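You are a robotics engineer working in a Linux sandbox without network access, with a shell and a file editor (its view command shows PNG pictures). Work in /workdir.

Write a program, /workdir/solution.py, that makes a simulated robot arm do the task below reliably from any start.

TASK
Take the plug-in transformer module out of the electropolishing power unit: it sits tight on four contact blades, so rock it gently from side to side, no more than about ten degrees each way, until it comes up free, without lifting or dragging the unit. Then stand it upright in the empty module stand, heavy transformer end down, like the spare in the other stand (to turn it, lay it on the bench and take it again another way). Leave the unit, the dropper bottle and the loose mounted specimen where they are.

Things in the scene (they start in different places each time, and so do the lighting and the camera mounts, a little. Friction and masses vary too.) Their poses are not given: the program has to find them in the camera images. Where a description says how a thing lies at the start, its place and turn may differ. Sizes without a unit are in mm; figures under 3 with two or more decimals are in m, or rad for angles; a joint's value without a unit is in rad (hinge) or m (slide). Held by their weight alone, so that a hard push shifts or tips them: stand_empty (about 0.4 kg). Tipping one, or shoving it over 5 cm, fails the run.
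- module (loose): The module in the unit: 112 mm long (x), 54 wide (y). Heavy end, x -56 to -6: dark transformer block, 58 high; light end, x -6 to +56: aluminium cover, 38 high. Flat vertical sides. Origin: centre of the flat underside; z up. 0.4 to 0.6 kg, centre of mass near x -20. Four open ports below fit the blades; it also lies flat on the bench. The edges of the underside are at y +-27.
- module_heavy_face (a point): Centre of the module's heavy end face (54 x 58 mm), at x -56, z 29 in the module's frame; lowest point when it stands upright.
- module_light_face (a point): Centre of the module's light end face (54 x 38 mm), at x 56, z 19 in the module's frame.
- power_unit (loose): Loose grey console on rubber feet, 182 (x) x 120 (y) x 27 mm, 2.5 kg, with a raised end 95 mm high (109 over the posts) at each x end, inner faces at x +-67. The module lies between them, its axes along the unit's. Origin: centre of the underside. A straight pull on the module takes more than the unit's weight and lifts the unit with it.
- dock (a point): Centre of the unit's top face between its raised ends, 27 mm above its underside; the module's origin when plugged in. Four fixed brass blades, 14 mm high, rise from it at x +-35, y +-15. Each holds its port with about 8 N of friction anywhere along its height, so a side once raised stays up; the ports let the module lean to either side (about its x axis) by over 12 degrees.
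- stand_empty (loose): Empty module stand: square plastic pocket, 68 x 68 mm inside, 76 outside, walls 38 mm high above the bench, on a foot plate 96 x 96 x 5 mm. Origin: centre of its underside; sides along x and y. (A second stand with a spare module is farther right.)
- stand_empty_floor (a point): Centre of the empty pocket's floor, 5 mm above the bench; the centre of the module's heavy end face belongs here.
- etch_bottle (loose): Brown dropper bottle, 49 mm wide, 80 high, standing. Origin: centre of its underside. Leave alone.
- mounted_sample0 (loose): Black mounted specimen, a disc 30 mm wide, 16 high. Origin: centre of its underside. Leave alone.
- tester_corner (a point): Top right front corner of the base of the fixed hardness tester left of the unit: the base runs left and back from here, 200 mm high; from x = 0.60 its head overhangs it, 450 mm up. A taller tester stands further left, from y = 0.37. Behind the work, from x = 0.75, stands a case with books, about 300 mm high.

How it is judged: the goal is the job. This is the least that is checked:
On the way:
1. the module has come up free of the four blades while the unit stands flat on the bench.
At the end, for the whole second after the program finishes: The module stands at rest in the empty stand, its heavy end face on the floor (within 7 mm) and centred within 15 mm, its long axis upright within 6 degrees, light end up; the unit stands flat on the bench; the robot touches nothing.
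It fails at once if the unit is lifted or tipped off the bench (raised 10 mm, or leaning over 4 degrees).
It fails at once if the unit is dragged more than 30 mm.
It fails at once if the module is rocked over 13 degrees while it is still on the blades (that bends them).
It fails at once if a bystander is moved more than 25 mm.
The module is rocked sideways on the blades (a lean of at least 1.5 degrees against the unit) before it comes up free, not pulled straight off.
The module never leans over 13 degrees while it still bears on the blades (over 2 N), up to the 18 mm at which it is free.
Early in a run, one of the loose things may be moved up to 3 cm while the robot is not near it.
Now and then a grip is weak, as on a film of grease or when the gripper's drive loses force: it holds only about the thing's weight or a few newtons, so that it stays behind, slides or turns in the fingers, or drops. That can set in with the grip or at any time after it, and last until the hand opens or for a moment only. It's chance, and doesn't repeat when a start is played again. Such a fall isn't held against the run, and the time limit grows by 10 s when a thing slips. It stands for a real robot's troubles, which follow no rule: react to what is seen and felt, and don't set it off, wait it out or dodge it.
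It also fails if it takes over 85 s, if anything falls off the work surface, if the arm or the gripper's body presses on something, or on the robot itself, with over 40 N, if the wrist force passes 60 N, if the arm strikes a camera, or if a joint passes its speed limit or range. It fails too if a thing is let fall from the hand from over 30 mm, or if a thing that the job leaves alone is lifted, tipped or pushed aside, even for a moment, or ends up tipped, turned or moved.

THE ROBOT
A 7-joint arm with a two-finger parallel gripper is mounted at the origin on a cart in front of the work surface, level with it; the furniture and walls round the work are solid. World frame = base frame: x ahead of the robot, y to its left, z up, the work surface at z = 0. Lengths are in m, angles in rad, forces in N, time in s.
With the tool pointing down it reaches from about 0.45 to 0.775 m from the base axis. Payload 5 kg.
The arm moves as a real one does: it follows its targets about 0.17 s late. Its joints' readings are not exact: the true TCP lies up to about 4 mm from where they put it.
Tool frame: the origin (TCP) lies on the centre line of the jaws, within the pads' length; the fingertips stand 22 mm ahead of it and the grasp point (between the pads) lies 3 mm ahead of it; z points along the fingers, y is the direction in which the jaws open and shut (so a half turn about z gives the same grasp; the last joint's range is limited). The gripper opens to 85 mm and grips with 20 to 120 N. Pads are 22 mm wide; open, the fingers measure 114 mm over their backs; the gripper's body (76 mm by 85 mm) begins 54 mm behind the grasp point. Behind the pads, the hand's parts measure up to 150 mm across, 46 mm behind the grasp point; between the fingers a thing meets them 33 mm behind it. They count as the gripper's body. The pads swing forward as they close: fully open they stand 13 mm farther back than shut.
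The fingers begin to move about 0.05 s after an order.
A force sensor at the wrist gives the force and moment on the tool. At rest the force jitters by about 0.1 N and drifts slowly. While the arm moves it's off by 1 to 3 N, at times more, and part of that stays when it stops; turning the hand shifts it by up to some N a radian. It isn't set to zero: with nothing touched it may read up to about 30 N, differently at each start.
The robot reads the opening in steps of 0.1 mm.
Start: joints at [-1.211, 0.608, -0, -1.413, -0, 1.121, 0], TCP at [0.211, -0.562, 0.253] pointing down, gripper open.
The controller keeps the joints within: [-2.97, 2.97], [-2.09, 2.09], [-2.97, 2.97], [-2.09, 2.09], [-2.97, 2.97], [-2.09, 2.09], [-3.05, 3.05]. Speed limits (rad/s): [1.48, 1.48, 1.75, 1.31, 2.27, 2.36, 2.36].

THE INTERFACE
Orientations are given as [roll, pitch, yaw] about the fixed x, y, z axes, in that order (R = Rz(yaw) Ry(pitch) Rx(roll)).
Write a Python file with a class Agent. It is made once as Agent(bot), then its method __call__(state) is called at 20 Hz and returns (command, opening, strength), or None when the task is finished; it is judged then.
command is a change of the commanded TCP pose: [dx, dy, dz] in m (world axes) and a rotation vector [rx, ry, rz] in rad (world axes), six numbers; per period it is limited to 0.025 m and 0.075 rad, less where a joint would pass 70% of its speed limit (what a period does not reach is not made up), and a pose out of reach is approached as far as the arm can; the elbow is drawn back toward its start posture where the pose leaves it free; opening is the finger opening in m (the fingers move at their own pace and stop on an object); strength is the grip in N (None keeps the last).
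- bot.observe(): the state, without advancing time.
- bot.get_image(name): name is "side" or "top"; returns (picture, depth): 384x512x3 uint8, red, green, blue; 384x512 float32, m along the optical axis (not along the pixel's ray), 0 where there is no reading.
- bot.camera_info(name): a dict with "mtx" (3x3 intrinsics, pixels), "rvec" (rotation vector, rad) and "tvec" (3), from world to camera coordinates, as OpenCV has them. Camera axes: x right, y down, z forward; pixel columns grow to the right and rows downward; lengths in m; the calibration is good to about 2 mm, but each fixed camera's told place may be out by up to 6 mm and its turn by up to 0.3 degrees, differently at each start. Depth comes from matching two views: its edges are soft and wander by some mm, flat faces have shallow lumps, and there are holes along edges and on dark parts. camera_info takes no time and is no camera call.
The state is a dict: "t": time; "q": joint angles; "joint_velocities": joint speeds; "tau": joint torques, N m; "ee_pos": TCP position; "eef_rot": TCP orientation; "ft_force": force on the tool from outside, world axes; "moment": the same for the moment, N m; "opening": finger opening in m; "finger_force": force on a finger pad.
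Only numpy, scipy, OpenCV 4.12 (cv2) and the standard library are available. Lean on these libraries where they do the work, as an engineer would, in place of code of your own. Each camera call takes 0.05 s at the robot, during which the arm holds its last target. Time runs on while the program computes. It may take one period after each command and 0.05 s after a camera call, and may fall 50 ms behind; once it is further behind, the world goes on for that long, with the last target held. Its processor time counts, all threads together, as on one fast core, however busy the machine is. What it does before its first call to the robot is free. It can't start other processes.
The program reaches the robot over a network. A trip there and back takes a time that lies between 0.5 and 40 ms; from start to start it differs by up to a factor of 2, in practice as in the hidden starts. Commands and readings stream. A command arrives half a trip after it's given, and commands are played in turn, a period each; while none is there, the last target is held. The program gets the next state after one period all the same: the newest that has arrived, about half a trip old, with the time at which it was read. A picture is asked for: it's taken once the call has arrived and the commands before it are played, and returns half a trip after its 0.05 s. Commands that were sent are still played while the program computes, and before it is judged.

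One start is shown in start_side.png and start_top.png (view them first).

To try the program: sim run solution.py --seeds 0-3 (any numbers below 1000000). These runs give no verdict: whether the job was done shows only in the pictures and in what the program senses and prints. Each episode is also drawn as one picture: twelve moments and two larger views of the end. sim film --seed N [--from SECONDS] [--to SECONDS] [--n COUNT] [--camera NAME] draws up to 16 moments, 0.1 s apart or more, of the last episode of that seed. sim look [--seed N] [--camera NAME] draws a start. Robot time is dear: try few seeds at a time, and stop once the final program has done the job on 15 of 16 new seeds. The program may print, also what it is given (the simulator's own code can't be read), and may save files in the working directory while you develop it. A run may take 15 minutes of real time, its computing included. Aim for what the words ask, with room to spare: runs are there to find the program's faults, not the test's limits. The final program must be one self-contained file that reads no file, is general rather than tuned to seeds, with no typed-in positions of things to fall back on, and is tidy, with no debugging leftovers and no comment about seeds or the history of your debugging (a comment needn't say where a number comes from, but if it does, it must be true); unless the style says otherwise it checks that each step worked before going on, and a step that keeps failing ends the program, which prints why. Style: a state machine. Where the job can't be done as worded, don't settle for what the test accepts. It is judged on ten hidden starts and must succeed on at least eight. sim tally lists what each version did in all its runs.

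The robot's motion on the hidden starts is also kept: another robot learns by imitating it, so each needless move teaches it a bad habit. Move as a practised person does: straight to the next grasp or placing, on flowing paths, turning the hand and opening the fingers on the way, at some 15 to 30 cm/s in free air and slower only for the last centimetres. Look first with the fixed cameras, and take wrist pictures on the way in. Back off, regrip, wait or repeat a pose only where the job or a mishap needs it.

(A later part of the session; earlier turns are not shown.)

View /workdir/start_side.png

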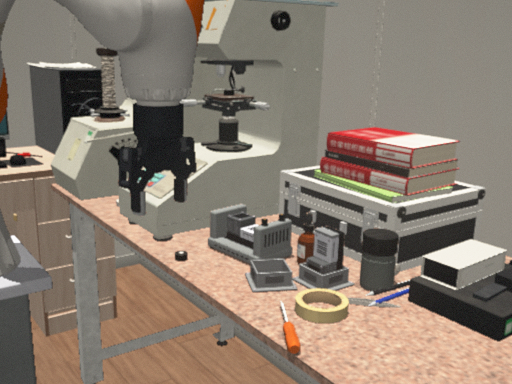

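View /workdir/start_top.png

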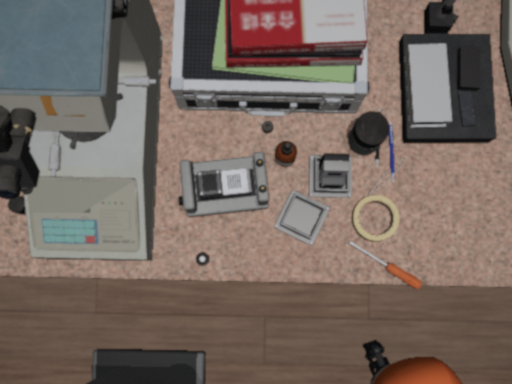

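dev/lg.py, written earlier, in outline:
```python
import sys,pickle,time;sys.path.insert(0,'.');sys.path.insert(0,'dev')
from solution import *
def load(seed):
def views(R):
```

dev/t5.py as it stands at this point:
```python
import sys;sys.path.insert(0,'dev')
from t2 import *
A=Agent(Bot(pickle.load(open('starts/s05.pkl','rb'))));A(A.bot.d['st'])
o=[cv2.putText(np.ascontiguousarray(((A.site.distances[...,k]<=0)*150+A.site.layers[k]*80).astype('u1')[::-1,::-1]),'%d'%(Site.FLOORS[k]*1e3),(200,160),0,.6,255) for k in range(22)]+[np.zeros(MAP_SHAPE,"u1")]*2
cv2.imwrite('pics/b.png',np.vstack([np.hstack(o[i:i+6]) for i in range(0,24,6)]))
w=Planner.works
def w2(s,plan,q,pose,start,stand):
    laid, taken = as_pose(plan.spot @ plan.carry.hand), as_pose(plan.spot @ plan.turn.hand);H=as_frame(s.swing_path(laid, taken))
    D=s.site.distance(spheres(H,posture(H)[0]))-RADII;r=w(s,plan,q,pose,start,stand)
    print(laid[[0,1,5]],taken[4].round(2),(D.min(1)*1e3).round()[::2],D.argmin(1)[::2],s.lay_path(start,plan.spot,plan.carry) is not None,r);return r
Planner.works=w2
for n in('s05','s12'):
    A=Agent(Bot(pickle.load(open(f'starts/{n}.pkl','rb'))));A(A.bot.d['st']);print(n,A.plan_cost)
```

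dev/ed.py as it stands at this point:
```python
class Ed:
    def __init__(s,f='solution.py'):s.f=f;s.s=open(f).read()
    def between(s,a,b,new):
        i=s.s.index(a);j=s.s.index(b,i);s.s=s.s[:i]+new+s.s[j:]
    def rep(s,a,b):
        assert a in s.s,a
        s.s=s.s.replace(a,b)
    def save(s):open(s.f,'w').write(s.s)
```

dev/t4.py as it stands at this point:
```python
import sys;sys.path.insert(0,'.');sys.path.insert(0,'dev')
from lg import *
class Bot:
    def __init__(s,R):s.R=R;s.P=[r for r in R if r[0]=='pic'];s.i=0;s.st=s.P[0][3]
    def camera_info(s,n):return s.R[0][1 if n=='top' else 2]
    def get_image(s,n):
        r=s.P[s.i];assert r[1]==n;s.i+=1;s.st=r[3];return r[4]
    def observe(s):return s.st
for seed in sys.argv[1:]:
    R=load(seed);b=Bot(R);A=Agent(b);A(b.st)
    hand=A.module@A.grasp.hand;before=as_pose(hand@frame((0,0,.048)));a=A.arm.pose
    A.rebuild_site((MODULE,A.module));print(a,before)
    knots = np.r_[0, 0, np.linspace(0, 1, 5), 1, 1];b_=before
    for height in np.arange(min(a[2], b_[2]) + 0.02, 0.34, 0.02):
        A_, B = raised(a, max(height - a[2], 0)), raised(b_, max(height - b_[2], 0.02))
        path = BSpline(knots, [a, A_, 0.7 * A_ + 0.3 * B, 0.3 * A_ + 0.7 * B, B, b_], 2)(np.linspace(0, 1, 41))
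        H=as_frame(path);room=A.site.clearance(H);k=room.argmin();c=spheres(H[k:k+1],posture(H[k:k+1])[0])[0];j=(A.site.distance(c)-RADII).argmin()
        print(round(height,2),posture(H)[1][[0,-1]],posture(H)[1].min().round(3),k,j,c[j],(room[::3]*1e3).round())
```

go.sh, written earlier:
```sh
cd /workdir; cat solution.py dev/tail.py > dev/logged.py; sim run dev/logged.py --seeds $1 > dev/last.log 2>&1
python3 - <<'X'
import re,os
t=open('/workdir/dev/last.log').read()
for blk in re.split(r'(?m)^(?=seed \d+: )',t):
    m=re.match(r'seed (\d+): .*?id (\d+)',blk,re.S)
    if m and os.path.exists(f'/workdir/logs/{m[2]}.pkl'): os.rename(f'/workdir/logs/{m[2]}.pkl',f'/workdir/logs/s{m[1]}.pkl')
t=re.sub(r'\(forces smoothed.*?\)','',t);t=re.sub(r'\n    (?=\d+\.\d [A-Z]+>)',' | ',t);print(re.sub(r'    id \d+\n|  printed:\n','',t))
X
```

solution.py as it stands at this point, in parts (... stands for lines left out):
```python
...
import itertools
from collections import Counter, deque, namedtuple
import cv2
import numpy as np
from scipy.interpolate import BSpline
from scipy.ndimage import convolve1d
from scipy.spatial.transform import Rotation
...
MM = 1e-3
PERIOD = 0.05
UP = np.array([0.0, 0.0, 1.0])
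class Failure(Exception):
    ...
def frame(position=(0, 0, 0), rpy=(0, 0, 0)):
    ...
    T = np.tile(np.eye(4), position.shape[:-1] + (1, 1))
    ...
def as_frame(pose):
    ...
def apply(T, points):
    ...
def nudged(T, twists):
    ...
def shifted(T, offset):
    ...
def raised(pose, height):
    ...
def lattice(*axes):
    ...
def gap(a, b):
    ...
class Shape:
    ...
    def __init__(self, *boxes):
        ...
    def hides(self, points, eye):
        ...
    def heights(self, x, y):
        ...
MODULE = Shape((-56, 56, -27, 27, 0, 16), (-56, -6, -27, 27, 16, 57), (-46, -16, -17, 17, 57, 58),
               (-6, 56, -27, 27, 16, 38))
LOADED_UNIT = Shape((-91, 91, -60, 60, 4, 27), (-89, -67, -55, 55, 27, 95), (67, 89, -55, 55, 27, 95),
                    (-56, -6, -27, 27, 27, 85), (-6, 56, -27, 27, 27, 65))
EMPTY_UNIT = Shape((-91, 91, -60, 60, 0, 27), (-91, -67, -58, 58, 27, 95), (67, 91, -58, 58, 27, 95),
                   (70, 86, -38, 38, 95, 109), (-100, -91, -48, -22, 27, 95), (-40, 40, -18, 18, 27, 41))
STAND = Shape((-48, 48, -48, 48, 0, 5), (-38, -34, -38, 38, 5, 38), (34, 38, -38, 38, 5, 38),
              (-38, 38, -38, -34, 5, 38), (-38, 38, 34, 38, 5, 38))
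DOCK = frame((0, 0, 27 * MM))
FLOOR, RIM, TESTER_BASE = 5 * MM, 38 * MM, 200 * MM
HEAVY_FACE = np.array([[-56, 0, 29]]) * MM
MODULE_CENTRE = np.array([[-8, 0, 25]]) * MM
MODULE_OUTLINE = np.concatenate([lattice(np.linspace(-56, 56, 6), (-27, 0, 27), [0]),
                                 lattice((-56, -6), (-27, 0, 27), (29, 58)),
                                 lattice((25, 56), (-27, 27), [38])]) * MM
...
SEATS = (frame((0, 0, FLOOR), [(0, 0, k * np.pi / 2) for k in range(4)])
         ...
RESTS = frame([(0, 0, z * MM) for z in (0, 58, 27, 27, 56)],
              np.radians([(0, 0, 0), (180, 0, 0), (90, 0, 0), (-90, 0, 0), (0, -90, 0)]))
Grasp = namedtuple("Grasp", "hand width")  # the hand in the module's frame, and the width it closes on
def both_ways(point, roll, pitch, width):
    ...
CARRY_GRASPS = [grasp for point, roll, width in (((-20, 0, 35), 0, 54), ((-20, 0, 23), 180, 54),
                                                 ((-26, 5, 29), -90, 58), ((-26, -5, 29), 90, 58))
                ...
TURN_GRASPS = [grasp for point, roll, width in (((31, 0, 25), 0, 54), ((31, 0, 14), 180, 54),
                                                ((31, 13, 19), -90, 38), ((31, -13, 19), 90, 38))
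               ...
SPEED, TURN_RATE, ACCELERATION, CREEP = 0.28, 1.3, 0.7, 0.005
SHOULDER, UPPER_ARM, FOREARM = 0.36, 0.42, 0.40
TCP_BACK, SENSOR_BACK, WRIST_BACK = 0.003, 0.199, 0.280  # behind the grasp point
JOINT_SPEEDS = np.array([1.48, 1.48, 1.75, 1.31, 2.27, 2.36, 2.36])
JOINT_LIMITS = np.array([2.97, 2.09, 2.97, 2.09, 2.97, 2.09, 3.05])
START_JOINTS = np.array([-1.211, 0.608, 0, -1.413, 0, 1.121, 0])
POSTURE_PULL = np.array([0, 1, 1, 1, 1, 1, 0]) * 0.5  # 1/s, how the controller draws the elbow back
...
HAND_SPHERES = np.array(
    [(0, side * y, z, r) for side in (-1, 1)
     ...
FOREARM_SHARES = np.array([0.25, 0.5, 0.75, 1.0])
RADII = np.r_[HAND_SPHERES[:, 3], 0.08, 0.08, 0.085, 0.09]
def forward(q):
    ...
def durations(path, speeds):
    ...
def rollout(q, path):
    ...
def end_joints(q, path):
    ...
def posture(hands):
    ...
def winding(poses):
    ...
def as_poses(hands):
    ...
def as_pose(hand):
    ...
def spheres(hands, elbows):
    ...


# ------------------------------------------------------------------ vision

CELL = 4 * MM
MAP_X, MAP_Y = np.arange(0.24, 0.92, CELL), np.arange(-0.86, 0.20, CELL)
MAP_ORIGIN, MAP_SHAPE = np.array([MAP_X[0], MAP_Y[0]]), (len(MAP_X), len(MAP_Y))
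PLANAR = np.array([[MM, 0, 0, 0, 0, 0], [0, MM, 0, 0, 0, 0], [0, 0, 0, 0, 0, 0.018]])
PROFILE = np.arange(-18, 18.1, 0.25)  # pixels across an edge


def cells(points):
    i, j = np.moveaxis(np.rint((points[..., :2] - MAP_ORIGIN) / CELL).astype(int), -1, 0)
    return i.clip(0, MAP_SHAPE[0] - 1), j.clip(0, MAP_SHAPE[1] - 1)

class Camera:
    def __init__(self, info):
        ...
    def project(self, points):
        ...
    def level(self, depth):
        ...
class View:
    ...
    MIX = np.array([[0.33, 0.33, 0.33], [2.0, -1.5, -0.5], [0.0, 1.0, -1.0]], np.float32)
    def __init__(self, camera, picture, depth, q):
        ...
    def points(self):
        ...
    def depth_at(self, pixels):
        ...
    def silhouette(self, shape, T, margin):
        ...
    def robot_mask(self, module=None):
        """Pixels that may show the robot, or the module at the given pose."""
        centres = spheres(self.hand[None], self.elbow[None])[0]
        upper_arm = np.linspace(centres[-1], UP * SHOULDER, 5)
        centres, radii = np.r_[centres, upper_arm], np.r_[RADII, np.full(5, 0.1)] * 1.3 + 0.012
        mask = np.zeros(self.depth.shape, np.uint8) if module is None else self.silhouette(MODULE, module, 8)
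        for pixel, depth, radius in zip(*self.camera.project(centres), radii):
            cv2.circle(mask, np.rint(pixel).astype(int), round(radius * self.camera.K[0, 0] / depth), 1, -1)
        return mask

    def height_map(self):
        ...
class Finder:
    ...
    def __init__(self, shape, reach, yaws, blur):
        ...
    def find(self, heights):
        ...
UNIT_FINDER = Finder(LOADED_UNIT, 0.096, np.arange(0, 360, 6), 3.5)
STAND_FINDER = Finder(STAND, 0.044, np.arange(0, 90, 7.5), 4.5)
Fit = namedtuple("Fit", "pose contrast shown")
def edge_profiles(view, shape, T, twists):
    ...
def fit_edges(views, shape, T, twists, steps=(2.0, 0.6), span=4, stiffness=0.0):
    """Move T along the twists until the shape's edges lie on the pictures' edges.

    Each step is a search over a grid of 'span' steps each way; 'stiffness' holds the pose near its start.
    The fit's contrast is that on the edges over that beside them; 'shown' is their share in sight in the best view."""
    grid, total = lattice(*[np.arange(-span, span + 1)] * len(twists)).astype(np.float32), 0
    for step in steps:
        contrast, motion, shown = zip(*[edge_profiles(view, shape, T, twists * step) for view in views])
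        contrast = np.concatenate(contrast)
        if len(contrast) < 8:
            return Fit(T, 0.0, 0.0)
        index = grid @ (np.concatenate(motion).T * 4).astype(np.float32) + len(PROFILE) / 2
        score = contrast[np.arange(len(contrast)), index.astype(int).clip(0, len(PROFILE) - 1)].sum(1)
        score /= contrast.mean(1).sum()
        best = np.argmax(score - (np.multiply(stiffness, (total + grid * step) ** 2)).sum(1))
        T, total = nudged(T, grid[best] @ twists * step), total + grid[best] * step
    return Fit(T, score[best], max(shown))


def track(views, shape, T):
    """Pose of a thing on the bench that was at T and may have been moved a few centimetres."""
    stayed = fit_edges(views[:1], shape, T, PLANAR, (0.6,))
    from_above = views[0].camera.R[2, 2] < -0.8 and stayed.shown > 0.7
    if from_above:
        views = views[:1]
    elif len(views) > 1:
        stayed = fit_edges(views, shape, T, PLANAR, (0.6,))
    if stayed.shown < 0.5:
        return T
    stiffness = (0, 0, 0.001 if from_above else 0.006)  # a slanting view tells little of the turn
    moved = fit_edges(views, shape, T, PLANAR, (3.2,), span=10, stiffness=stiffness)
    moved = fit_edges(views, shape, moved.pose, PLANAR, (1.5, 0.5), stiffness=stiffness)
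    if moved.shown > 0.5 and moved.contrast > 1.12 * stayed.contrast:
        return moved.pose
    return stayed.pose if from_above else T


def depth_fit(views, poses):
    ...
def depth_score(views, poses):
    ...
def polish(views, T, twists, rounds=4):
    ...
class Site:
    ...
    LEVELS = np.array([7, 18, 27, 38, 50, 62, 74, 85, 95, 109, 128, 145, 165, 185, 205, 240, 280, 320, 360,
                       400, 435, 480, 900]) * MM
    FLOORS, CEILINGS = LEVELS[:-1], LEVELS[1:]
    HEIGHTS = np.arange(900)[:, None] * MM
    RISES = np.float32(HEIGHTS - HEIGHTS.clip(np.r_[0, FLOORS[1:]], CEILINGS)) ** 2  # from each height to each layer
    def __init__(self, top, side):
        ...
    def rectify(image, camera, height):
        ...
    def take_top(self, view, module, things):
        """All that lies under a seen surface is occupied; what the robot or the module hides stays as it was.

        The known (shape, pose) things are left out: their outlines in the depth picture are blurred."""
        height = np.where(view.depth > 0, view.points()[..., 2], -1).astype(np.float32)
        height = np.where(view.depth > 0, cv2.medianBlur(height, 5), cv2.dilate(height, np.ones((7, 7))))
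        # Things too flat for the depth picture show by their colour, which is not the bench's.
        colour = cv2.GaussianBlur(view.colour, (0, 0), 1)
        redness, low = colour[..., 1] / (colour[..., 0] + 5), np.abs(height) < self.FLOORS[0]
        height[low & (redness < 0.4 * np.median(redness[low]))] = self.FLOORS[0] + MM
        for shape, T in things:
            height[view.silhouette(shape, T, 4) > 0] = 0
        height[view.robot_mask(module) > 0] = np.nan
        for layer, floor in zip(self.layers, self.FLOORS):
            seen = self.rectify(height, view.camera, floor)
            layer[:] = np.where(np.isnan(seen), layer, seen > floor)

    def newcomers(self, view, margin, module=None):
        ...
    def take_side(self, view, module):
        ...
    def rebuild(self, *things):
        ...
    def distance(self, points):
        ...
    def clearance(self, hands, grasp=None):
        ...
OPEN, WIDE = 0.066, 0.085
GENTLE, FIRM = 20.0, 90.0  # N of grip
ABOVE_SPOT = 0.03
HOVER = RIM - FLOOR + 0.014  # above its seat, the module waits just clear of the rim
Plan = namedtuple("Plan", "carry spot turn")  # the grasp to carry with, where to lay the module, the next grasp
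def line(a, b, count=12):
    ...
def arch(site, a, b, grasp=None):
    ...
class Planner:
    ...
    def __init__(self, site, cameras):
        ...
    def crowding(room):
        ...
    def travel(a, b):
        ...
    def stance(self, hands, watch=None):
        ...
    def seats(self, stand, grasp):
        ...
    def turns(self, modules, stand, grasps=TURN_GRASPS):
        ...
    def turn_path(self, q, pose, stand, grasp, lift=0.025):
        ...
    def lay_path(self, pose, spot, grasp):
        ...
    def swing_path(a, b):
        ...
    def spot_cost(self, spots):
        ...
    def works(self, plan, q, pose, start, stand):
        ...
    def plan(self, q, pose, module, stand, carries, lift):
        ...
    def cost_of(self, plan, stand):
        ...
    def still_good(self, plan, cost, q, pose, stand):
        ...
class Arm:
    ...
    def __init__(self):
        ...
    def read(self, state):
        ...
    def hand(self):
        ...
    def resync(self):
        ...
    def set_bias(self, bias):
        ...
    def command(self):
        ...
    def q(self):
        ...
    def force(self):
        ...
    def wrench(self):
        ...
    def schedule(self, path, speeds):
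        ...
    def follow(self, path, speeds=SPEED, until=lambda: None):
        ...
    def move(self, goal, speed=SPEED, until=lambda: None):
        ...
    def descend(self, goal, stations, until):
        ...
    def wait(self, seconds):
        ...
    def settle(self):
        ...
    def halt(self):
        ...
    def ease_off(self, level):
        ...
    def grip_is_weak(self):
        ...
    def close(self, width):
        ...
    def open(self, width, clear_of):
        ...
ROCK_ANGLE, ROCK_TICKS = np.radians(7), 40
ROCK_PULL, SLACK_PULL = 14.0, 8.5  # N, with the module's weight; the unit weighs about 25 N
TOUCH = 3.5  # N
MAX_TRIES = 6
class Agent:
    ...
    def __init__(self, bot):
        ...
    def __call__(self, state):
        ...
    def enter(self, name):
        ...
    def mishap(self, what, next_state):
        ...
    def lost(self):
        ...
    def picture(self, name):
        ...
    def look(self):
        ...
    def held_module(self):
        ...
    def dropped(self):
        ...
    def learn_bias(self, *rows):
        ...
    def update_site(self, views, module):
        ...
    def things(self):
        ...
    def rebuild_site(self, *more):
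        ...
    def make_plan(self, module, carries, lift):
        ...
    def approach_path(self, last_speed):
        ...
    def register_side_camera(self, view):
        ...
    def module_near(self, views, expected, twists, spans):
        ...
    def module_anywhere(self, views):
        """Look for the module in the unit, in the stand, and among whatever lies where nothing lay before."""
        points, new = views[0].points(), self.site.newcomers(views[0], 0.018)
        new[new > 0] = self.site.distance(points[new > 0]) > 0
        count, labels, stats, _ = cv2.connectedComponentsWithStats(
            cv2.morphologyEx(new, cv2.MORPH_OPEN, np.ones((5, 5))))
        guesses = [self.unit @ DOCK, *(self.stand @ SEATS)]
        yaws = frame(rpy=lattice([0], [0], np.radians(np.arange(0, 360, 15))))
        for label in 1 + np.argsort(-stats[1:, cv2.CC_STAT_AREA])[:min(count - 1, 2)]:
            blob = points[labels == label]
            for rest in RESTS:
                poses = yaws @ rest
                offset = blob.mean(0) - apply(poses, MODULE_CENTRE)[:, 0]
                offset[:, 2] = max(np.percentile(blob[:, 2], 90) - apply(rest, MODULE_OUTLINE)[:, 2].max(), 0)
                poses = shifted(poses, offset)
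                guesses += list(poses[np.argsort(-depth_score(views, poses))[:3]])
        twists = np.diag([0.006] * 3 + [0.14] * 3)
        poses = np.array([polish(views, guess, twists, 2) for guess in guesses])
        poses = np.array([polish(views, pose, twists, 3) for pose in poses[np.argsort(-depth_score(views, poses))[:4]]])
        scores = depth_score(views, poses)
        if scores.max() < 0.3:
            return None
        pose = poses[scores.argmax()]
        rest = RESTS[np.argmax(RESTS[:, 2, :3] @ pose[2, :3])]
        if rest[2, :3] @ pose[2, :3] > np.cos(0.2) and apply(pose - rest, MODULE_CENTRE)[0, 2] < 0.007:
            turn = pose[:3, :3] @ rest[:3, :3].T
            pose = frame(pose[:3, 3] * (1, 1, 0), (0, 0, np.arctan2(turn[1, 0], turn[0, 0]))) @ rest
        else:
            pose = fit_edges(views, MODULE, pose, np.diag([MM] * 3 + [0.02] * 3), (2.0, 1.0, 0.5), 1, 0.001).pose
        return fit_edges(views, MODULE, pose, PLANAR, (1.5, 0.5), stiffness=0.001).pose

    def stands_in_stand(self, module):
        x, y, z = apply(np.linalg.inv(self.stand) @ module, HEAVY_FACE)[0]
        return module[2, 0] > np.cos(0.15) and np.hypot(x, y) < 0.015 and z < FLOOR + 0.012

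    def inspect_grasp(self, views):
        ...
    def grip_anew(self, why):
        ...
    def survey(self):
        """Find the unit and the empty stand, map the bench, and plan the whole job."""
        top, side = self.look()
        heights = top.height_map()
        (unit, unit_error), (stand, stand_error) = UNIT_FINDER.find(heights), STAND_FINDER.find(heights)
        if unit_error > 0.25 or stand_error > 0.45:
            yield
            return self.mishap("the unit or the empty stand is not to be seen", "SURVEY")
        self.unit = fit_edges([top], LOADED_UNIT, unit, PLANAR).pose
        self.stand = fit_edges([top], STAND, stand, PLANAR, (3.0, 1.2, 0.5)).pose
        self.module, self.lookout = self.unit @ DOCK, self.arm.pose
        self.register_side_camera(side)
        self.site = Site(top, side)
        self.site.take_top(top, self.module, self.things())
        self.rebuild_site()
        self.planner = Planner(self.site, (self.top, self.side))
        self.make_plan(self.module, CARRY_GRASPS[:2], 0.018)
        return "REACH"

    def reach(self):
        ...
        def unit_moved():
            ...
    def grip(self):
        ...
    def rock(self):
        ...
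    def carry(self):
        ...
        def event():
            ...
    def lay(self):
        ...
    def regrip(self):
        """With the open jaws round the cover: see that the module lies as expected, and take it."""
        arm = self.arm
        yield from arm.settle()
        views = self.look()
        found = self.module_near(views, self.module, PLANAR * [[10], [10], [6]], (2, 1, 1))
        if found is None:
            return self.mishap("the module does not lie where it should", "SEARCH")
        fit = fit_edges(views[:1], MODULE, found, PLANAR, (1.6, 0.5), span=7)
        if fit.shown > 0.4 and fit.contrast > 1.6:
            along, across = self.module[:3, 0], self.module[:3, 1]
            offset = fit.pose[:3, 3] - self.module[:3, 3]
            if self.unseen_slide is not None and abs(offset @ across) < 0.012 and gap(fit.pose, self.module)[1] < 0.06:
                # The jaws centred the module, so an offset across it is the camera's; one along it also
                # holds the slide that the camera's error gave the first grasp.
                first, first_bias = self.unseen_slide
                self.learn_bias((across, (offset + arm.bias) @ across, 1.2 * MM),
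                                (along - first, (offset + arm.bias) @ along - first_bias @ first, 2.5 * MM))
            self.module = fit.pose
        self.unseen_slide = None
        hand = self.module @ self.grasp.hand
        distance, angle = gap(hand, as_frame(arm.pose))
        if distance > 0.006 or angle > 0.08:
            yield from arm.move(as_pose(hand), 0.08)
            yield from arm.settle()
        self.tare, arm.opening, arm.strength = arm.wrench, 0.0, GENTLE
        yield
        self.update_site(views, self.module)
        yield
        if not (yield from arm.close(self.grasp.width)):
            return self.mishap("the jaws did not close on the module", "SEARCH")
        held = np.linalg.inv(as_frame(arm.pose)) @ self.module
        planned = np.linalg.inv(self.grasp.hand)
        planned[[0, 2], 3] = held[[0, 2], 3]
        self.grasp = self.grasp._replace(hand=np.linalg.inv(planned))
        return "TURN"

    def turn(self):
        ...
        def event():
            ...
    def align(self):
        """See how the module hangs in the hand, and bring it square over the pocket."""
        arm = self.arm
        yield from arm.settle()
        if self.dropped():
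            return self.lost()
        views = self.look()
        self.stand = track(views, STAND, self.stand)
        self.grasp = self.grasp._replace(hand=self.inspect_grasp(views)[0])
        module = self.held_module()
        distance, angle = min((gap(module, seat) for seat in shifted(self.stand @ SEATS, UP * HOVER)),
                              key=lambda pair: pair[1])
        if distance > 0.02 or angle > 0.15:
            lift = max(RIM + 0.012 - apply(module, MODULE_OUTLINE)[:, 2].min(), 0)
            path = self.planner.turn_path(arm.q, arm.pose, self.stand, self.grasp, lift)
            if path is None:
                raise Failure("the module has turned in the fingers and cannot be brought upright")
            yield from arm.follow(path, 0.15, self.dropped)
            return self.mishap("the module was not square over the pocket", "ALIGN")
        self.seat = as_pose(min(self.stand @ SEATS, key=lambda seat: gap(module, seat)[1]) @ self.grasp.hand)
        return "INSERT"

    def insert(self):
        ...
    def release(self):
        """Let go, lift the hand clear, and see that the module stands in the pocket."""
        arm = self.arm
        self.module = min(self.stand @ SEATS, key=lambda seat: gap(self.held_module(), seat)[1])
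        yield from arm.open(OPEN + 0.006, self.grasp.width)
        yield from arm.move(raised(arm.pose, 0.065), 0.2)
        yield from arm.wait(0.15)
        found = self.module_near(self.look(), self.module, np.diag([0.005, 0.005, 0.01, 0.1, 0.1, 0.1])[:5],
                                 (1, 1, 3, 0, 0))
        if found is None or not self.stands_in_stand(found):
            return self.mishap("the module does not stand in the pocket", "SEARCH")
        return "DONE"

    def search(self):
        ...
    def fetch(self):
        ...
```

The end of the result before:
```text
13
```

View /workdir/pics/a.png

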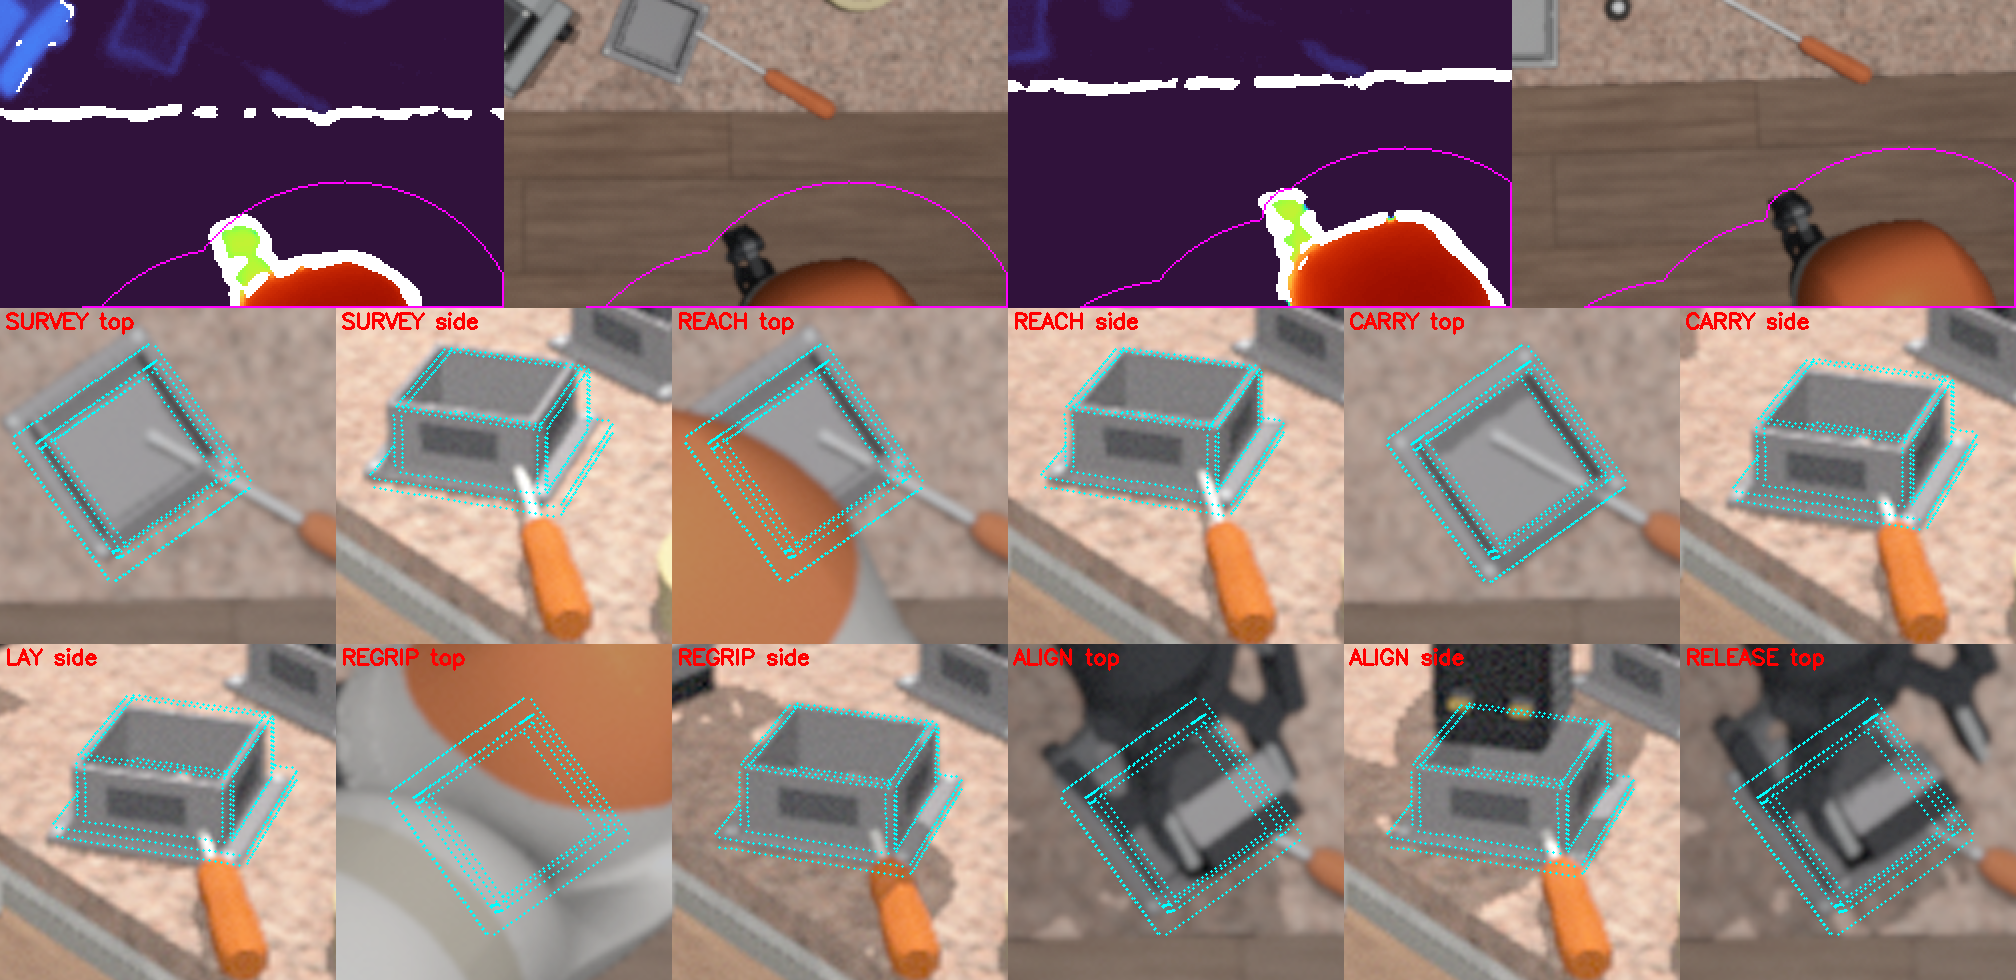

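```bash
cd /workdir && cat > dev/t5.py <<'X'
import sys,glob;sys.path.insert(0,'.');sys.path.insert(0,'dev')
from lg import *
def first():
    for f in sorted(glob.glob('logs/s*.pkl'),key=lambda f:int(f[6:-4])):
        V=views([r for r in load(f[6:-4]) if r[0]!='st'][:3]);yield f[6:-4],V[0],V[1]
if __name__=='__main__':
  o=[]
  for s,top,side in first():
    h=top.height_map();T,e=STAND_FINDER.find(h)
    a=fit_edges([top],STAND,T,PLANAR,(3.0,1.2,.5))
    c=[fit_edges([top],STAND,nudged(T,np.array(d)@PLANAR),PLANAR,(1.2,.5)) for d in lattice((-9,0,9),(-9,0,9),(-5,0,5))];b=max(c,key=lambda f:f.contrast)
    sec=max([f.contrast for f in c if gap(f.pose,b.pose)[0]>.004]+[0])
    f=lambda F:(((F.pose-T)[:2,3]*1e3).round(1),round(np.degrees(gap(F.pose,T)[1]),1),round(F.contrast,2))
    print(s,round(e,2),*f(a),'|',*f(b),round(sec,2),'<<<' if gap(a.pose,b.pose)[0]>.002 else '')
    if s=='107':o=[draw(top,it,T[:3,3],7,36) for it in([],[(STAND,T,(0,0,255))],[(STAND,a.pose,(255,255,0))],[(STAND,b.pose,(0,255,0))])]
  cv2.imwrite('pics/a.png',np.hstack(o))
X
OMP_NUM_THREADS=1 python3 dev/t5.py
```

View /workdir/pics/a.png

```text
1 0.14 [3.  3.5] 0.8 2.02 | [3.1 3.7] 2.0 2.03 1.83 
2 0.11 [0.5 2.3] 3.6 2.1 | [0.5 2.4] 3.2 2.1 1.84 
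3 0.18 [-3.   1.2] 4.3 2.28 | [-2.9  1.2] 4.4 2.28 1.87 
4 0.07 [-0.7 -2.8] 1.9 2.03 | [-2.2 -2.9] 2.5 2.04 1.84 
5 0.2 [-1.   0.5] 4.3 2.15 | [-1.   0.5] 3.7 2.16 1.81 
6 0.16 [0.  4.8] 1.3 2.14 | [0.  4.8] 2.0 2.15 1.75 
7 0.11 [1.2 0. ] 4.1 2.09 | [1.2 0. ] 3.9 2.09 1.83 
8 0.14 [-4.2  2.3] 2.3 2.44 | [-4.1  2.4] 2.2 2.45 1.95 
9 0.11 [-1.2  4.2] 9.3 2.26 | [-1.2  4.3] 8.9 2.26 1.93 
10 0.11 [0.5 5.3] 1.2 2.08 | [0.5 5.3] 1.2 2.08 1.91 
11 0.24 [-3.7  0. ] 6.2 2.06 | [-3.6  0. ] 6.4 2.06 1.75 
12 0.18 [-3.   4.2] 7.2 2.19 | [-3.6  4.8] 7.0 2.23 1.9 
13 0.13 [-0.7  0. ] 2.0 2.06 | [-0.7  0. ] 2.0 2.06 1.74 
14 0.12 [-0.5 -2. ] 5.0 2.16 | [-0.2 -2.9] 5.0 2.17 1.89 
15 0.13 [-1.1  0.5] 0.0 2.07 | [-1.2  0. ] 0.8 2.07 1.92 
16 0.22 [-1.2  0. ] 7.4 2.28 | [-1.2  0. ] 7.0 2.26 2.03 
17 0.15 [-1.2 -0.6] 1.8 2.15 | [-1.2 -0.5] 1.4 2.15 1.96 
18 0.13 [-2.3  5.3] 1.0 2.1 | [-2.4  4.8] 0.5 2.11 1.85 
19 0.13 [-1.3  0.7] 3.8 2.03 | [-1.2  0. ] 3.9 2.04 1.81 
20 0.11 [1.3 1.2] 5.7 1.84 | [1.9 1.7] 6.0 1.83 1.64 
21 0.14 [-0.6 10.2] 7.3 1.8 | [-4.2  1.9] 7.0 2.08 1.8 <<<
22 0.12 [-1.2 -0.5] 0.0 1.92 | [-1.2 -0.5] 0.0 1.92 1.65 
23 0.09 [ 1.2 -0.5] 2.3 1.81 | [ 1.2 -0.5] 1.7 1.82 1.58 
24 0.1 [-1.8  1.8] 0.7 2.15 | [-1.9  1.7] 1.3 2.15 1.86 
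25 0.09 [1.7 0.5] 1.9 2.01 | [1.2 0.5] 2.0 2.01 1.72 
26 0.12 [1.2 0. ] 2.6 2.1 | [1.2 0. ] 2.5 2.11 1.92 
27 0.08 [-0.6 -1.2] 0.5 2.12 | [-0.5 -1.2] 0.2 2.12 1.81 
28 0.16 [-1.2  1.2] 3.6 2.13 | [-1.2  1.2] 3.7 2.14 1.91 
29 0.1 [-0.7  1.7] 0.5 2.08 | [-0.7  1.7] 0.8 2.09 1.75 
30 0.25 [-2.5  1.2] 3.6 1.95 | [-2.4  1.2] 3.2 1.96 1.67 
103 0.16 [0.  2.3] 6.7 2.13 | [0.2 2.2] 6.6 2.14 1.85 
104 0.21 [0. 3.] 0.7 2.14 | [0.  3.1] 0.7 2.15 1.98 
105 0.23 [-1.2  0.5] 1.9 2.25 | [-1.2  0.5] 1.4 2.24 1.98 
107 0.19 [-13.7  -3.1] 10.5 1.81 | [-2.4  4.1] 10.1 2.12 1.83 <<<
```

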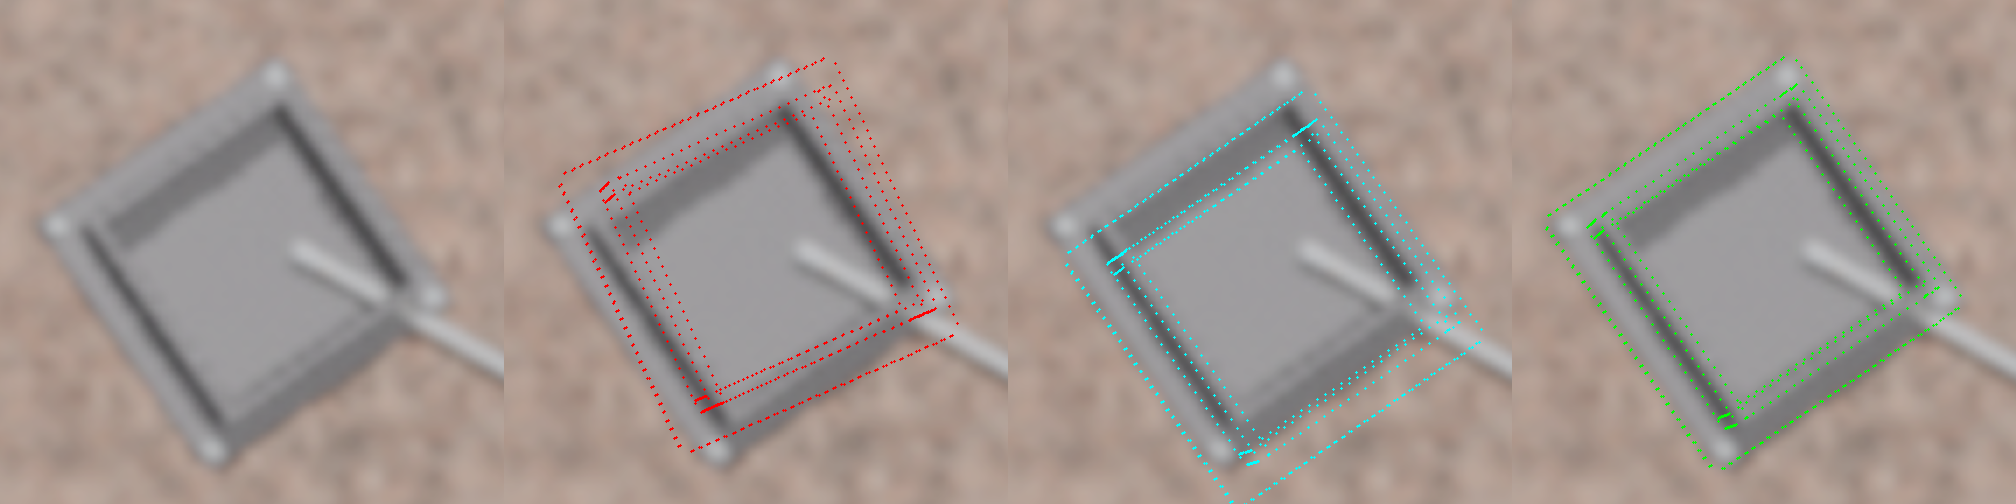

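```bash
cd /workdir && cp solution.py dev/old.py && python3 - <<'X'
import sys;sys.path.insert(0,'dev')
from ed import Ed
e=Ed()
e.rep("""    grid, total = lattice(*[np.arange(-span, span + 1)] * len(twists)).astype(np.float32), 0
""","""    grid, total = lattice(*[np.arange(-n, n + 1) for n in np.broadcast_to(span, len(twists))]).astype(np.float32), 0
""")
e.rep("""    moved = fit_edges(views, shape, T, PLANAR, (3.2,), span=10, stiffness=stiffness)
    moved = fit_edges(views, shape, moved.pose, PLANAR, (1.5, 0.5), stiffness=stiffness)
""","""    moved = fit_edges(views, shape, T, PLANAR, (2.0,), span=(16, 16, 6), stiffness=stiffness)
    moved = fit_edges(views, shape, moved.pose, PLANAR, (1.2, 0.5), stiffness=stiffness)
""")
e.rep("fit_edges([top], STAND, stand, PLANAR, (3.0, 1.2, 0.5)).pose","fit_edges([top], STAND, stand, PLANAR, (1.5, 1.0, 0.5), span=(6, 6, 9)).pose")
e.rep("* 1.3 + 0.012","* 1.3 + 0.02")
e.rep("""        height = np.where(view.depth > 0, view.points()[..., 2], -1).astype(np.float32)
""","""        hidden = view.robot_mask(module) > 0
        height = np.where((view.depth > 0) & ~hidden, view.points()[..., 2], -1).astype(np.float32)
""")
e.rep("        height[view.robot_mask(module) > 0] = np.nan\n","        height[hidden] = np.nan\n")
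e.save()
X
cat > dev/t6.py <<'X'
import sys;sys.path.insert(0,'.');sys.path.insert(0,'dev')
from t5 import *
import old
rng=np.random.default_rng(0);E={};TT={}
for s,top,side in first():
    h=top.height_map();T,e=STAND_FINDER.find(h)
    a=fit_edges([top], STAND, T, PLANAR, (1.5, 1.0, 0.5), span=(6, 6, 9))
    b=max([fit_edges([top],STAND,nudged(T,np.array(d)@PLANAR),PLANAR,(1.2,.5)) for d in lattice((-9,0,9),(-9,0,9),(-5,0,5))],key=lambda f:f.contrast)
    U0,eu=UNIT_FINDER.find(h);u=fit_edges([top],LOADED_UNIT,U0,PLANAR)
    ub=max([fit_edges([top],LOADED_UNIT,nudged(U0,np.array(d)@PLANAR),PLANAR,(1.2,.5)) for d in lattice((-7,0,7),(-7,0,7),(-4,0,4))],key=lambda f:f.contrast)
    E.setdefault('init stand',[]).append(gap(a.pose,b.pose)[0]);E.setdefault('init unit',[]).append(gap(u.pose,ub.pose)[0])
    for nm,sh,P in(('stand',STAND,a.pose),('unit',LOADED_UNIT,u.pose)):
      for k in range(5):
        an=rng.uniform(0,7);r=rng.uniform(8,30);Q=nudged(P,np.array([r*np.cos(an),r*np.sin(an),0])@PLANAR)
        for v,fn in(('new',track),('old',old.track)):
            t=time.time();E.setdefault(nm+v,[]).append(gap(fn([top],sh,Q),P)[0]);TT.setdefault(nm+v,[]).append(time.time()-t)
for k,v in E.items():print(k,np.sort(v)[-8:]*1e3,np.mean(TT.get(k,[0])).round(3))
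X
OMP_NUM_THREADS=1 python3 dev/t6.py; OMP_NUM_THREADS=1 python3 dev/t4.py 103 105 | grep -E '^0.13|Stopped'
python3 - <<'X'
import sys,glob;sys.path.insert(0,'.');sys.path.insert(0,'dev')
from lg import *
for f in sorted(glob.glob('logs/s*.pkl'),key=lambda f:int(f[6:-4])):
    V=[v for v in views(load(f[6:-4])) if v.state=='RELEASE'][:2]
    if not V:continue
    x=V[0].module;tw=np.diag([0.005, 0.005, 0.01, 0.1, 0.1, 0.1])[:5];spans=(1,1,3,0,0)
    poses = nudged(x, lattice(*[np.arange(-n, n + 1) for n in spans]) @ tw)
    best = polish(V, poses[depth_score(V, poses).argmax()], tw / 2, 2)
    P=np.array([x,best]);print(f[6:-4],*depth_fit(V,P),depth_score(V,P),apply(np.linalg.inv(V[0].stand)@best,HEAVY_FACE)[0]*1e3,np.degrees(np.arccos(best[2,0].clip(-1,1))).round(1))
X
```

```text
init stand [0.54 0.72 0.73 1.   1.04 1.04 1.57 2.24] 0.0
init unit [0.51 0.54 0.63 0.71 0.8  0.82 0.89 1.61] 0.0
standnew [1.41 1.43 1.85 1.9  1.93 1.94 2.25 2.41] 0.03
standold [ 1.8   1.83  1.9   2.13  2.19  3.6   4.92 10.9 ] 0.024
unitnew [0.78 0.78 0.83 0.87 0.9  1.   1.02 1.11] 0.035
unitold [0.75 0.76 0.79 0.8  0.81 0.84 1.07 1.33] 0.028
0.13 [0.63 0.47] 0.423 40 0 [ 0.52 -0.33  0.11] [263. 263. 251. 233. 206. 172. 134.  97.  68.  49.  38.  30.  27.  15.]
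0.13 [0.61 0.76] 0.521 40 0 [ 0.59 -0.3   0.11] [268. 267. 264. 244. 202. 161. 121. 105. 104.  69.  49.  37.  26.  18.]
1 [0.66 0.78] [0.03 0.01] [0.61 0.77] [-11.21   5.26   3.22] 5.9
2 [0.61 0.71] [0.02 0.02] [0.58 0.68] [-3.83 -3.6   5.29] 6.4
3 [0.44 0.59] [0.03 0.  ] [0.4  0.58] [-6.1  -3.6   3.09] 7.7
5 [0.64 0.8 ] [0.06 0.  ] [0.55 0.8 ] [-8.64  2.88  1.71] 3.2
6 [0.47 0.73] [0.03 0.  ] [0.42 0.73] [-10.36  -1.84   3.02] 4.3
7 [0.62 0.73] [0.05 0.01] [0.54 0.73] [-6.01 -6.19  3.95] 2.9
8 [0.47 0.56] [0.02 0.01] [0.45 0.54] [  1.79 -11.12   3.84] 8.7
9 [0.66 0.77] [0.01 0.01] [0.64 0.76] [-6.73 -9.    4.32] 5.9
10 [0.59 0.69] [0.06 0.01] [0.5  0.68] [  1.67 -13.36  -0.08] 5.9
11 [0.6  0.74] [0. 0.] [0.6  0.74] [-8.02  2.69  5.6 ] 6.1
12 [0.58 0.66] [0.03 0.02] [0.53 0.62] [-8.79 -6.6  -0.13] 7.3
13 [0.63 0.8 ] [0.06 0.01] [0.55 0.78] [-8.12  1.59  1.42] 3.2
14 [0.53 0.65] [0.02 0.01] [0.49 0.64] [-9.96 -4.77  4.27] 5.2
15 [0.57 0.71] [0.02 0.01] [0.53 0.7 ] [ 1.77 -8.    1.61] 3.2
17 [0.55 0.59] [0.03 0.04] [0.51 0.54] [-4.11  1.86  3.09] 4.5
18 [0.64 0.79] [0.05 0.03] [0.56 0.75] [-6.55 -0.9   2.24] 4.5
20 [0.63 0.76] [0.01 0.01] [0.61 0.75] [-7.7  -3.45  5.02] 5.2
21 [0.66 0.77] [0.02 0.  ] [0.62 0.77] [-7.57  1.13  4.96] 4.5
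22 [0.37 0.4 ] [0.01 0.  ] [0.35 0.39] [-0.9   4.06  4.22] 2.0
24 [0.69 0.78] [0.01 0.  ] [0.67 0.78] [-3.77 -1.66  2.15] 4.3
25 [0.63 0.68] [0.01 0.  ] [0.62 0.67] [-8.4  -0.23  5.24] 4.5
29 [0.58 0.76] [0.03 0.  ] [0.54 0.75] [-13.21   0.9    1.53] 7.2
104 [0.46 0.65] [0.01 0.01] [0.45 0.64] [ -5.3  -11.93   2.18] 7.3
107 [0.49 0.77] [0.06 0.01] [0.39 0.76] [-10.78  -5.79   1.55] 8.1
```

```bash
cd /workdir && python3 - <<'X'
import sys,glob;sys.path.insert(0,'.');sys.path.insert(0,'dev')
from lg import *
for f in sorted(glob.glob('logs/s*.pkl'),key=lambda f:int(f[6:-4])):
    V=[v for v in views(load(f[6:-4])) if v.state=='RELEASE'][:2]
    if not V:continue
    x=V[0].module;out=[]
    for dz in (0,-.033):
        m=Agent.module_near(None,V,shifted(x,UP*dz),np.array([[0,0,.01,0,0,0]]),(4,));out.append(None if m is None else round((m[2,3]-x[2,3])*1e3,1))
    t=time.time();F=fit_edges(V,MODULE,x,np.diag([MM]*3+[.015]*3)[:5],(2.0,1.0),2,0.002);best=F.pose
    print(f[6:-4],out,round(F.contrast,2),round(F.shown,2),apply(np.linalg.inv(V[0].stand)@best,HEAVY_FACE)[0]*1e3,np.degrees(np.arccos(best[2,0].clip(-1,1))).round(1),round(time.time()-t,3))
X
```

```text
1 [np.float64(0.0), np.float64(-0.5)] 1.81 0.9 [-0.17  0.14  5.63] 1.2 0.021
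2 [np.float64(0.0), np.float64(-0.5)] 1.69 1.0 [ 2.16 -0.6   5.  ] 0.0 0.014
3 [np.float64(0.0), np.float64(-3.0)] 1.64 0.97 [-3.17 -1.52  5.17] 2.7 0.009
5 [np.float64(0.0), np.float64(-8.0)] 1.75 0.9 [0.49 0.24 4.88] 2.6 0.016
6 [np.float64(0.0), np.float64(2.0)] 1.82 0.98 [-1.31  1.63  3.93] 0.9 0.012
7 [np.float64(0.0), np.float64(-3.0)] 1.78 1.0 [ 0.17 -2.16  5.14] 0.9 0.014
8 [np.float64(0.0), np.float64(-0.5)] 1.81 1.0 [ 1.18 -0.12  5.43] 1.2 0.012
9 [np.float64(0.0), np.float64(-0.5)] 1.75 1.0 [-1.72  1.23  5.78] 1.7 0.015
10 [np.float64(0.0), np.float64(-0.5)] 1.74 1.0 [ 1.08 -2.74  5.16] 0.9 0.013
11 [np.float64(0.0), np.float64(2.0)] 1.84 0.87 [-0.98  2.66  3.16] 0.9 0.012
12 [np.float64(0.0), np.float64(-3.0)] 1.72 0.95 [-0.49 -0.7   4.4 ] 1.2 0.011
13 [np.float64(0.0), np.float64(2.0)] 1.77 0.91 [ 0.95 -0.29  4.87] 2.4 0.014
14 [np.float64(0.0), np.float64(-0.5)] 1.69 0.91 [-2.35 -1.1   4.27] 1.2 0.013
15 [np.float64(0.0), np.float64(-0.5)] 1.83 0.98 [-0.11 -0.99  5.  ] 0.0 0.015
17 [np.float64(0.0), np.float64(-0.5)] 1.73 1.0 [ 0.89 -1.1   6.  ] 0.0 0.016
18 [np.float64(0.0), np.float64(-3.0)] 1.71 1.0 [-1.22  1.7   6.06] 0.9 0.015
20 [np.float64(0.0), np.float64(-0.5)] 1.53 0.94 [0.46 0.89 4.  ] 0.0 0.032
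21 [np.float64(0.0), np.float64(-0.5)] 1.73 0.97 [-0.37  0.93  6.  ] 0.0 0.019
22 [np.float64(0.0), np.float64(-0.5)] 1.99 0.58 [0.62 3.64 5.11] 1.9 0.013
24 [np.float64(0.0), np.float64(-3.0)] 1.94 0.9 [ 1.21 -2.75  7.  ] 0.0 0.014
25 [np.float64(0.0), np.float64(-0.5)] 1.62 1.0 [0.29 0.96 5.  ] 0.0 0.015
29 [np.float64(0.0), np.float64(-0.5)] 1.87 0.93 [ 1.91 -1.63  5.12] 1.9 0.018
104 [np.float64(0.0), np.float64(-0.5)] 1.74 1.0 [-0.01 -1.    4.  ] 0.0 0.011
107 [np.float64(0.0), np.float64(-0.5)] 1.69 1.0 [ 2.53 -3.71 -0.81] 1.9 0.012
```

```bash
cd /workdir && python3 - <<'X'
import sys;sys.path.insert(0,'dev')
from ed import Ed
e=Ed()
e.between("        found = self.module_near(self.look(), self.module, np.diag","            return self.mishap(\"the module does not stand in the pocket\"",
"""        views = self.look()
        found = self.module_near(views, self.module, SPATIAL[2:3] * 10, (4,))
        if found is None or not self.stands_in_stand(fit_edges(views, MODULE, found, SPATIAL[:5], (2, 1), 2, 0.002).pose):
""")
e.rep("""        if found is None or not self.stands_in_stand(fit_edges(views, MODULE, found, SPATIAL[:5], (2, 1), 2, 0.002).pose):
""","""        if found is not None:
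            found = fit_edges(views, MODULE, found, SPATIAL[:5], (2.0, 1.0), span=2, stiffness=0.002).pose
        if found is None or not self.stands_in_stand(found):
""")
e.rep("""PLANAR = np.array([[MM, 0, 0, 0, 0, 0], [0, MM, 0, 0, 0, 0], [0, 0, 0, 0, 0, 0.018]])
""","""SPATIAL = np.diag([MM] * 3 + [0.018] * 3)  # unit twists: three shifts and three turns
PLANAR = SPATIAL[[0, 1, 5]]
""")
e.rep("fit_edges(views, MODULE, pose, np.diag([MM] * 3 + [0.02] * 3), (2.0, 1.0, 0.5), 1, 0.001)","fit_edges(views, MODULE, pose, SPATIAL, (2.0, 1.0, 0.5), span=1, stiffness=0.001)")
e.rep("np.cos(0.15) and np.hypot","np.cos(0.105) and np.hypot")
e.save()
X
awk 'length>120' solution.py; OMP_NUM_THREADS=1 python3 dev/t3.py 17 19 23 26 27 29 2>&1; OMP_NUM_THREADS=1 python3 dev/t2.py | cut -c1-70; bash dev/go.sh 103,105,107
```

```text
<sys>:0: UserWarning: Gimbal lock detected. Setting third angle to zero since it is not possible to uniquely determine all angles.
17 0.17 (array([ 568., -331.,   43.]), array([ -1.,   2., 177.]), array([0.6]))
  fetch ok 0.054 [0. 0. 1.] 0.16
19 0.22 (array([ 611., -221.,    0.]), array([  0.,   0., 127.]), array([0.52]))
  fetch ok 0.054 [0. 0. 1.] 0.29
23 0.17 (array([ 452., -455.,   27.]), array([-90.,   0., 114.]), array([0.67]))
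  fetch ok 0.058 [ 0. -1.  0.] 0.32
26 0.16 (array([ 473., -295.,   53.]), array([ 87., -32., 101.]), array([0.6]))
  fetch ok 0.038 [0.77 0.64 0.  ] 0.06
27 0.15 (array([ 506., -170.,   56.]), array([ 85., -90.,   0.]), array([0.62]))
 in stand
29 0.25 (array([ 432., -324.,    0.]), array([  0.,   0., 120.]), array([0.63]))
  fetch ok 0.054 [0. 0. 1.] 0.25
starts/s00.pkl 0.32 REACH   a 60.0 cost 5.2 clear [26. 29.] z 0.19 0.2
starts/s01.pkl 0.37 REACH   a 22.0 cost 3.4 clear [28. 41.] z 0.17 0.1
starts/s02.pkl 0.37 REACH   a 22.0 cost 7.6 clear [10. 18.] z 0.17 0.1
starts/s03.pkl 0.36 REACH   a 40.0 cost 3.0 clear [47. 27.] z 0.19 0.1
starts/s04.pkl 0.36 REACH   a 50.0 cost 5.2 clear [60. 40.] z 0.21 0.1
starts/s05.pkl 0.38 REACH   a 30.0 cost 7.5 clear [31. 40.] z 0.23 0.2
starts/s06.pkl 0.35 REACH   a 40.0 cost 3.7 clear [35. 40.] z 0.17 0.1
starts/s07.pkl 0.44 REACH   a 40.0 cost 4.6 clear [30. 24.] z 0.17 0.1
starts/s08.pkl 0.29 REACH   a 40.0 cost 7.2 clear [31. 31.] z 0.17 0.1
starts/s09.pkl 0.37 REACH   a 22.0 cost 5.7 clear [12. 41.] z 0.17 0.1
starts/s10.pkl 0.28 REACH   a 40.0 cost 8.3 clear [14. 40.] z 0.17 0.1
starts/s11.pkl 0.4 REACH   a 22.0 cost 7.6 clear [15. 19.] z 0.17 0.23
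starts/s12.pkl 0.28 REACH   a 30.0 cost 7.1 clear [31. 37.] z 0.21 0.1
starts/s13.pkl 0.37 REACH   a 30.0 cost 6.3 clear [70. 27.] z 0.17 0.1
starts/s14.pkl 0.29 REACH   a 40.0 cost 7.6 clear [31. 34.] z 0.21 0.2
starts/s15.pkl 0.46 REACH   a 40.0 cost 5.8 clear [22. 17.] z 0.21 0.1
starts/s16.pkl 0.32 REACH   a 30.0 cost 6.8 clear [14. 19.] z 0.17 0.1
starts/s17.pkl 0.29 REACH   a 50.0 cost 7.9 clear [65. 30.] z 0.21 0.2
starts/s18.pkl 0.42 REACH   a 30.0 cost 5.0 clear [18. 18.] z 0.19 0.2
starts/s19.pkl 0.43 REACH   a 30.0 cost 5.4 clear [22. 13.] z 0.17 0.1
starts/s20.pkl 0.33 REACH   a 22.0 cost 7.5 clear [12. 41.] z 0.21 0.2
starts/s21.pkl 0.43 REACH   a 40.0 cost 3.0 clear [33. 17.] z 0.19 0.1
starts/s22.pkl 0.41 REACH   a 60.0 cost 8.1 clear [ 5. 24.] z 0.19 0.2
starts/s23.pkl 0.32 REACH   a 30.0 cost 5.1 clear [67. 26.] z 0.17 0.2
seed 103: stopped at 11.87 s: the arm or the gripper's body pressed on something with over 40 N (arm wrist1 on vickers_tester_c4) (11.87 s, 0.61 s of it while the program computed)
  peaks : {'wrist_N': 14.87, 'joint_speed': 0.58}
    id 151144 | 0.0 BI>AS [ 1.5 -1.1]
      plan [ 0.68  -0.236] -96 a 22 cost 8.0 | 0.0 SURVEY>REACH | 3.5 REACH>GRIP | 0.0 BI>AS [-3.3  2.4] | 4.7 GRIP>ROCK | 8.0 ROCK>CARRY | 11.5 CARRY>LAY stand MOVED [-13.5 -11.1] 0.0deg | 0.0 IN>HAND [-0.5 72.9 -7.2] 92.7 SLIPPED
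seed 105: ran (22.29 s, 0.46 s of it while the program computed)
  peaks : {'wrist_N': 15.86, 'joint_speed': 0.57}
    id 270402 | 0.0 BI>AS [-3.   2.2]
      plan [ 0.424 -0.484] 180 a 30 cost 5.3 | 0.0 SURVEY>REACH | 3.5 REACH>GRIP | 0.0 BI>AS [ 5.1 10. ] | 4.5 GRIP>ROCK | 7.9 ROCK>CARRY | 10.4 CARRY>LAY stand MOVED [11.5 21.1] 1.3deg | 0.0 IN>HAND [2.1 2.1 0.6] 0.0  | 13.3 LAY>REGRIP w 5.0 | 0.0 BI>AS [ 4.8 10.4] | 14.1 REGRIP>TURN | 16.9 TURN>ALIGN | 0.0 IN>HAND [-0.6  2.   0.6] 0.0  | 17.2 ALIGN>INSERT shift [ 0.6 -2.  -0.6] rot [ 0. -0.  0.] | 19.9 INSERT>RELEASE dz -1.8 F [-0.5 -0.8  9.1] | 20.8 RELEASE>DONE
    Done: the module stands in the stand.
seed 107: ran (22.29 s, 0.79 s of it while the program computed)
  peaks : {'wrist_N': 14.98, 'joint_speed': 0.57}
    id 42791 | 0.0 BI>AS [ 4.1 -3. ]
      plan [ 0.456 -0.34 ] -84 a 40 cost 1.5 | 0.0 SURVEY>REACH | 3.7 REACH>GRIP | 0.0 BI>AS [ 2.8 -4.4] | 5.2 GRIP>ROCK | 8.4 ROCK>CARRY | 10.3 CARRY>LAY stand MOVED [-12.5 -24. ] 0.5deg | 0.0 IN>HAND [ 0.6  0.1 -0. ] 0.0  | 13.6 LAY>REGRIP w 5.0 | 0.0 BI>AS [ 3.7 -5.3] | 14.2 REGRIP>TURN | 16.9 TURN>ALIGN | 0.0 IN>HAND [-1.5 -0.1 -0. ] 0.0  | 17.1 ALIGN>INSERT shift [ 1.5  0.1 -0. ] rot [ 0.  0. -0.] | 19.9 INSERT>RELEASE dz -0.9 F [ 0.2  2.  11.4] | 20.9 RELEASE>DONE
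    Done: the module stands in the stand.
seed 103 drawn, picture: /workdir/pics/film_75_103.png
seed 105 drawn, picture: /workdir/pics/film_75_105.png
seed 107 drawn, picture: /workdir/pics/film_75_107.png
3 run
```

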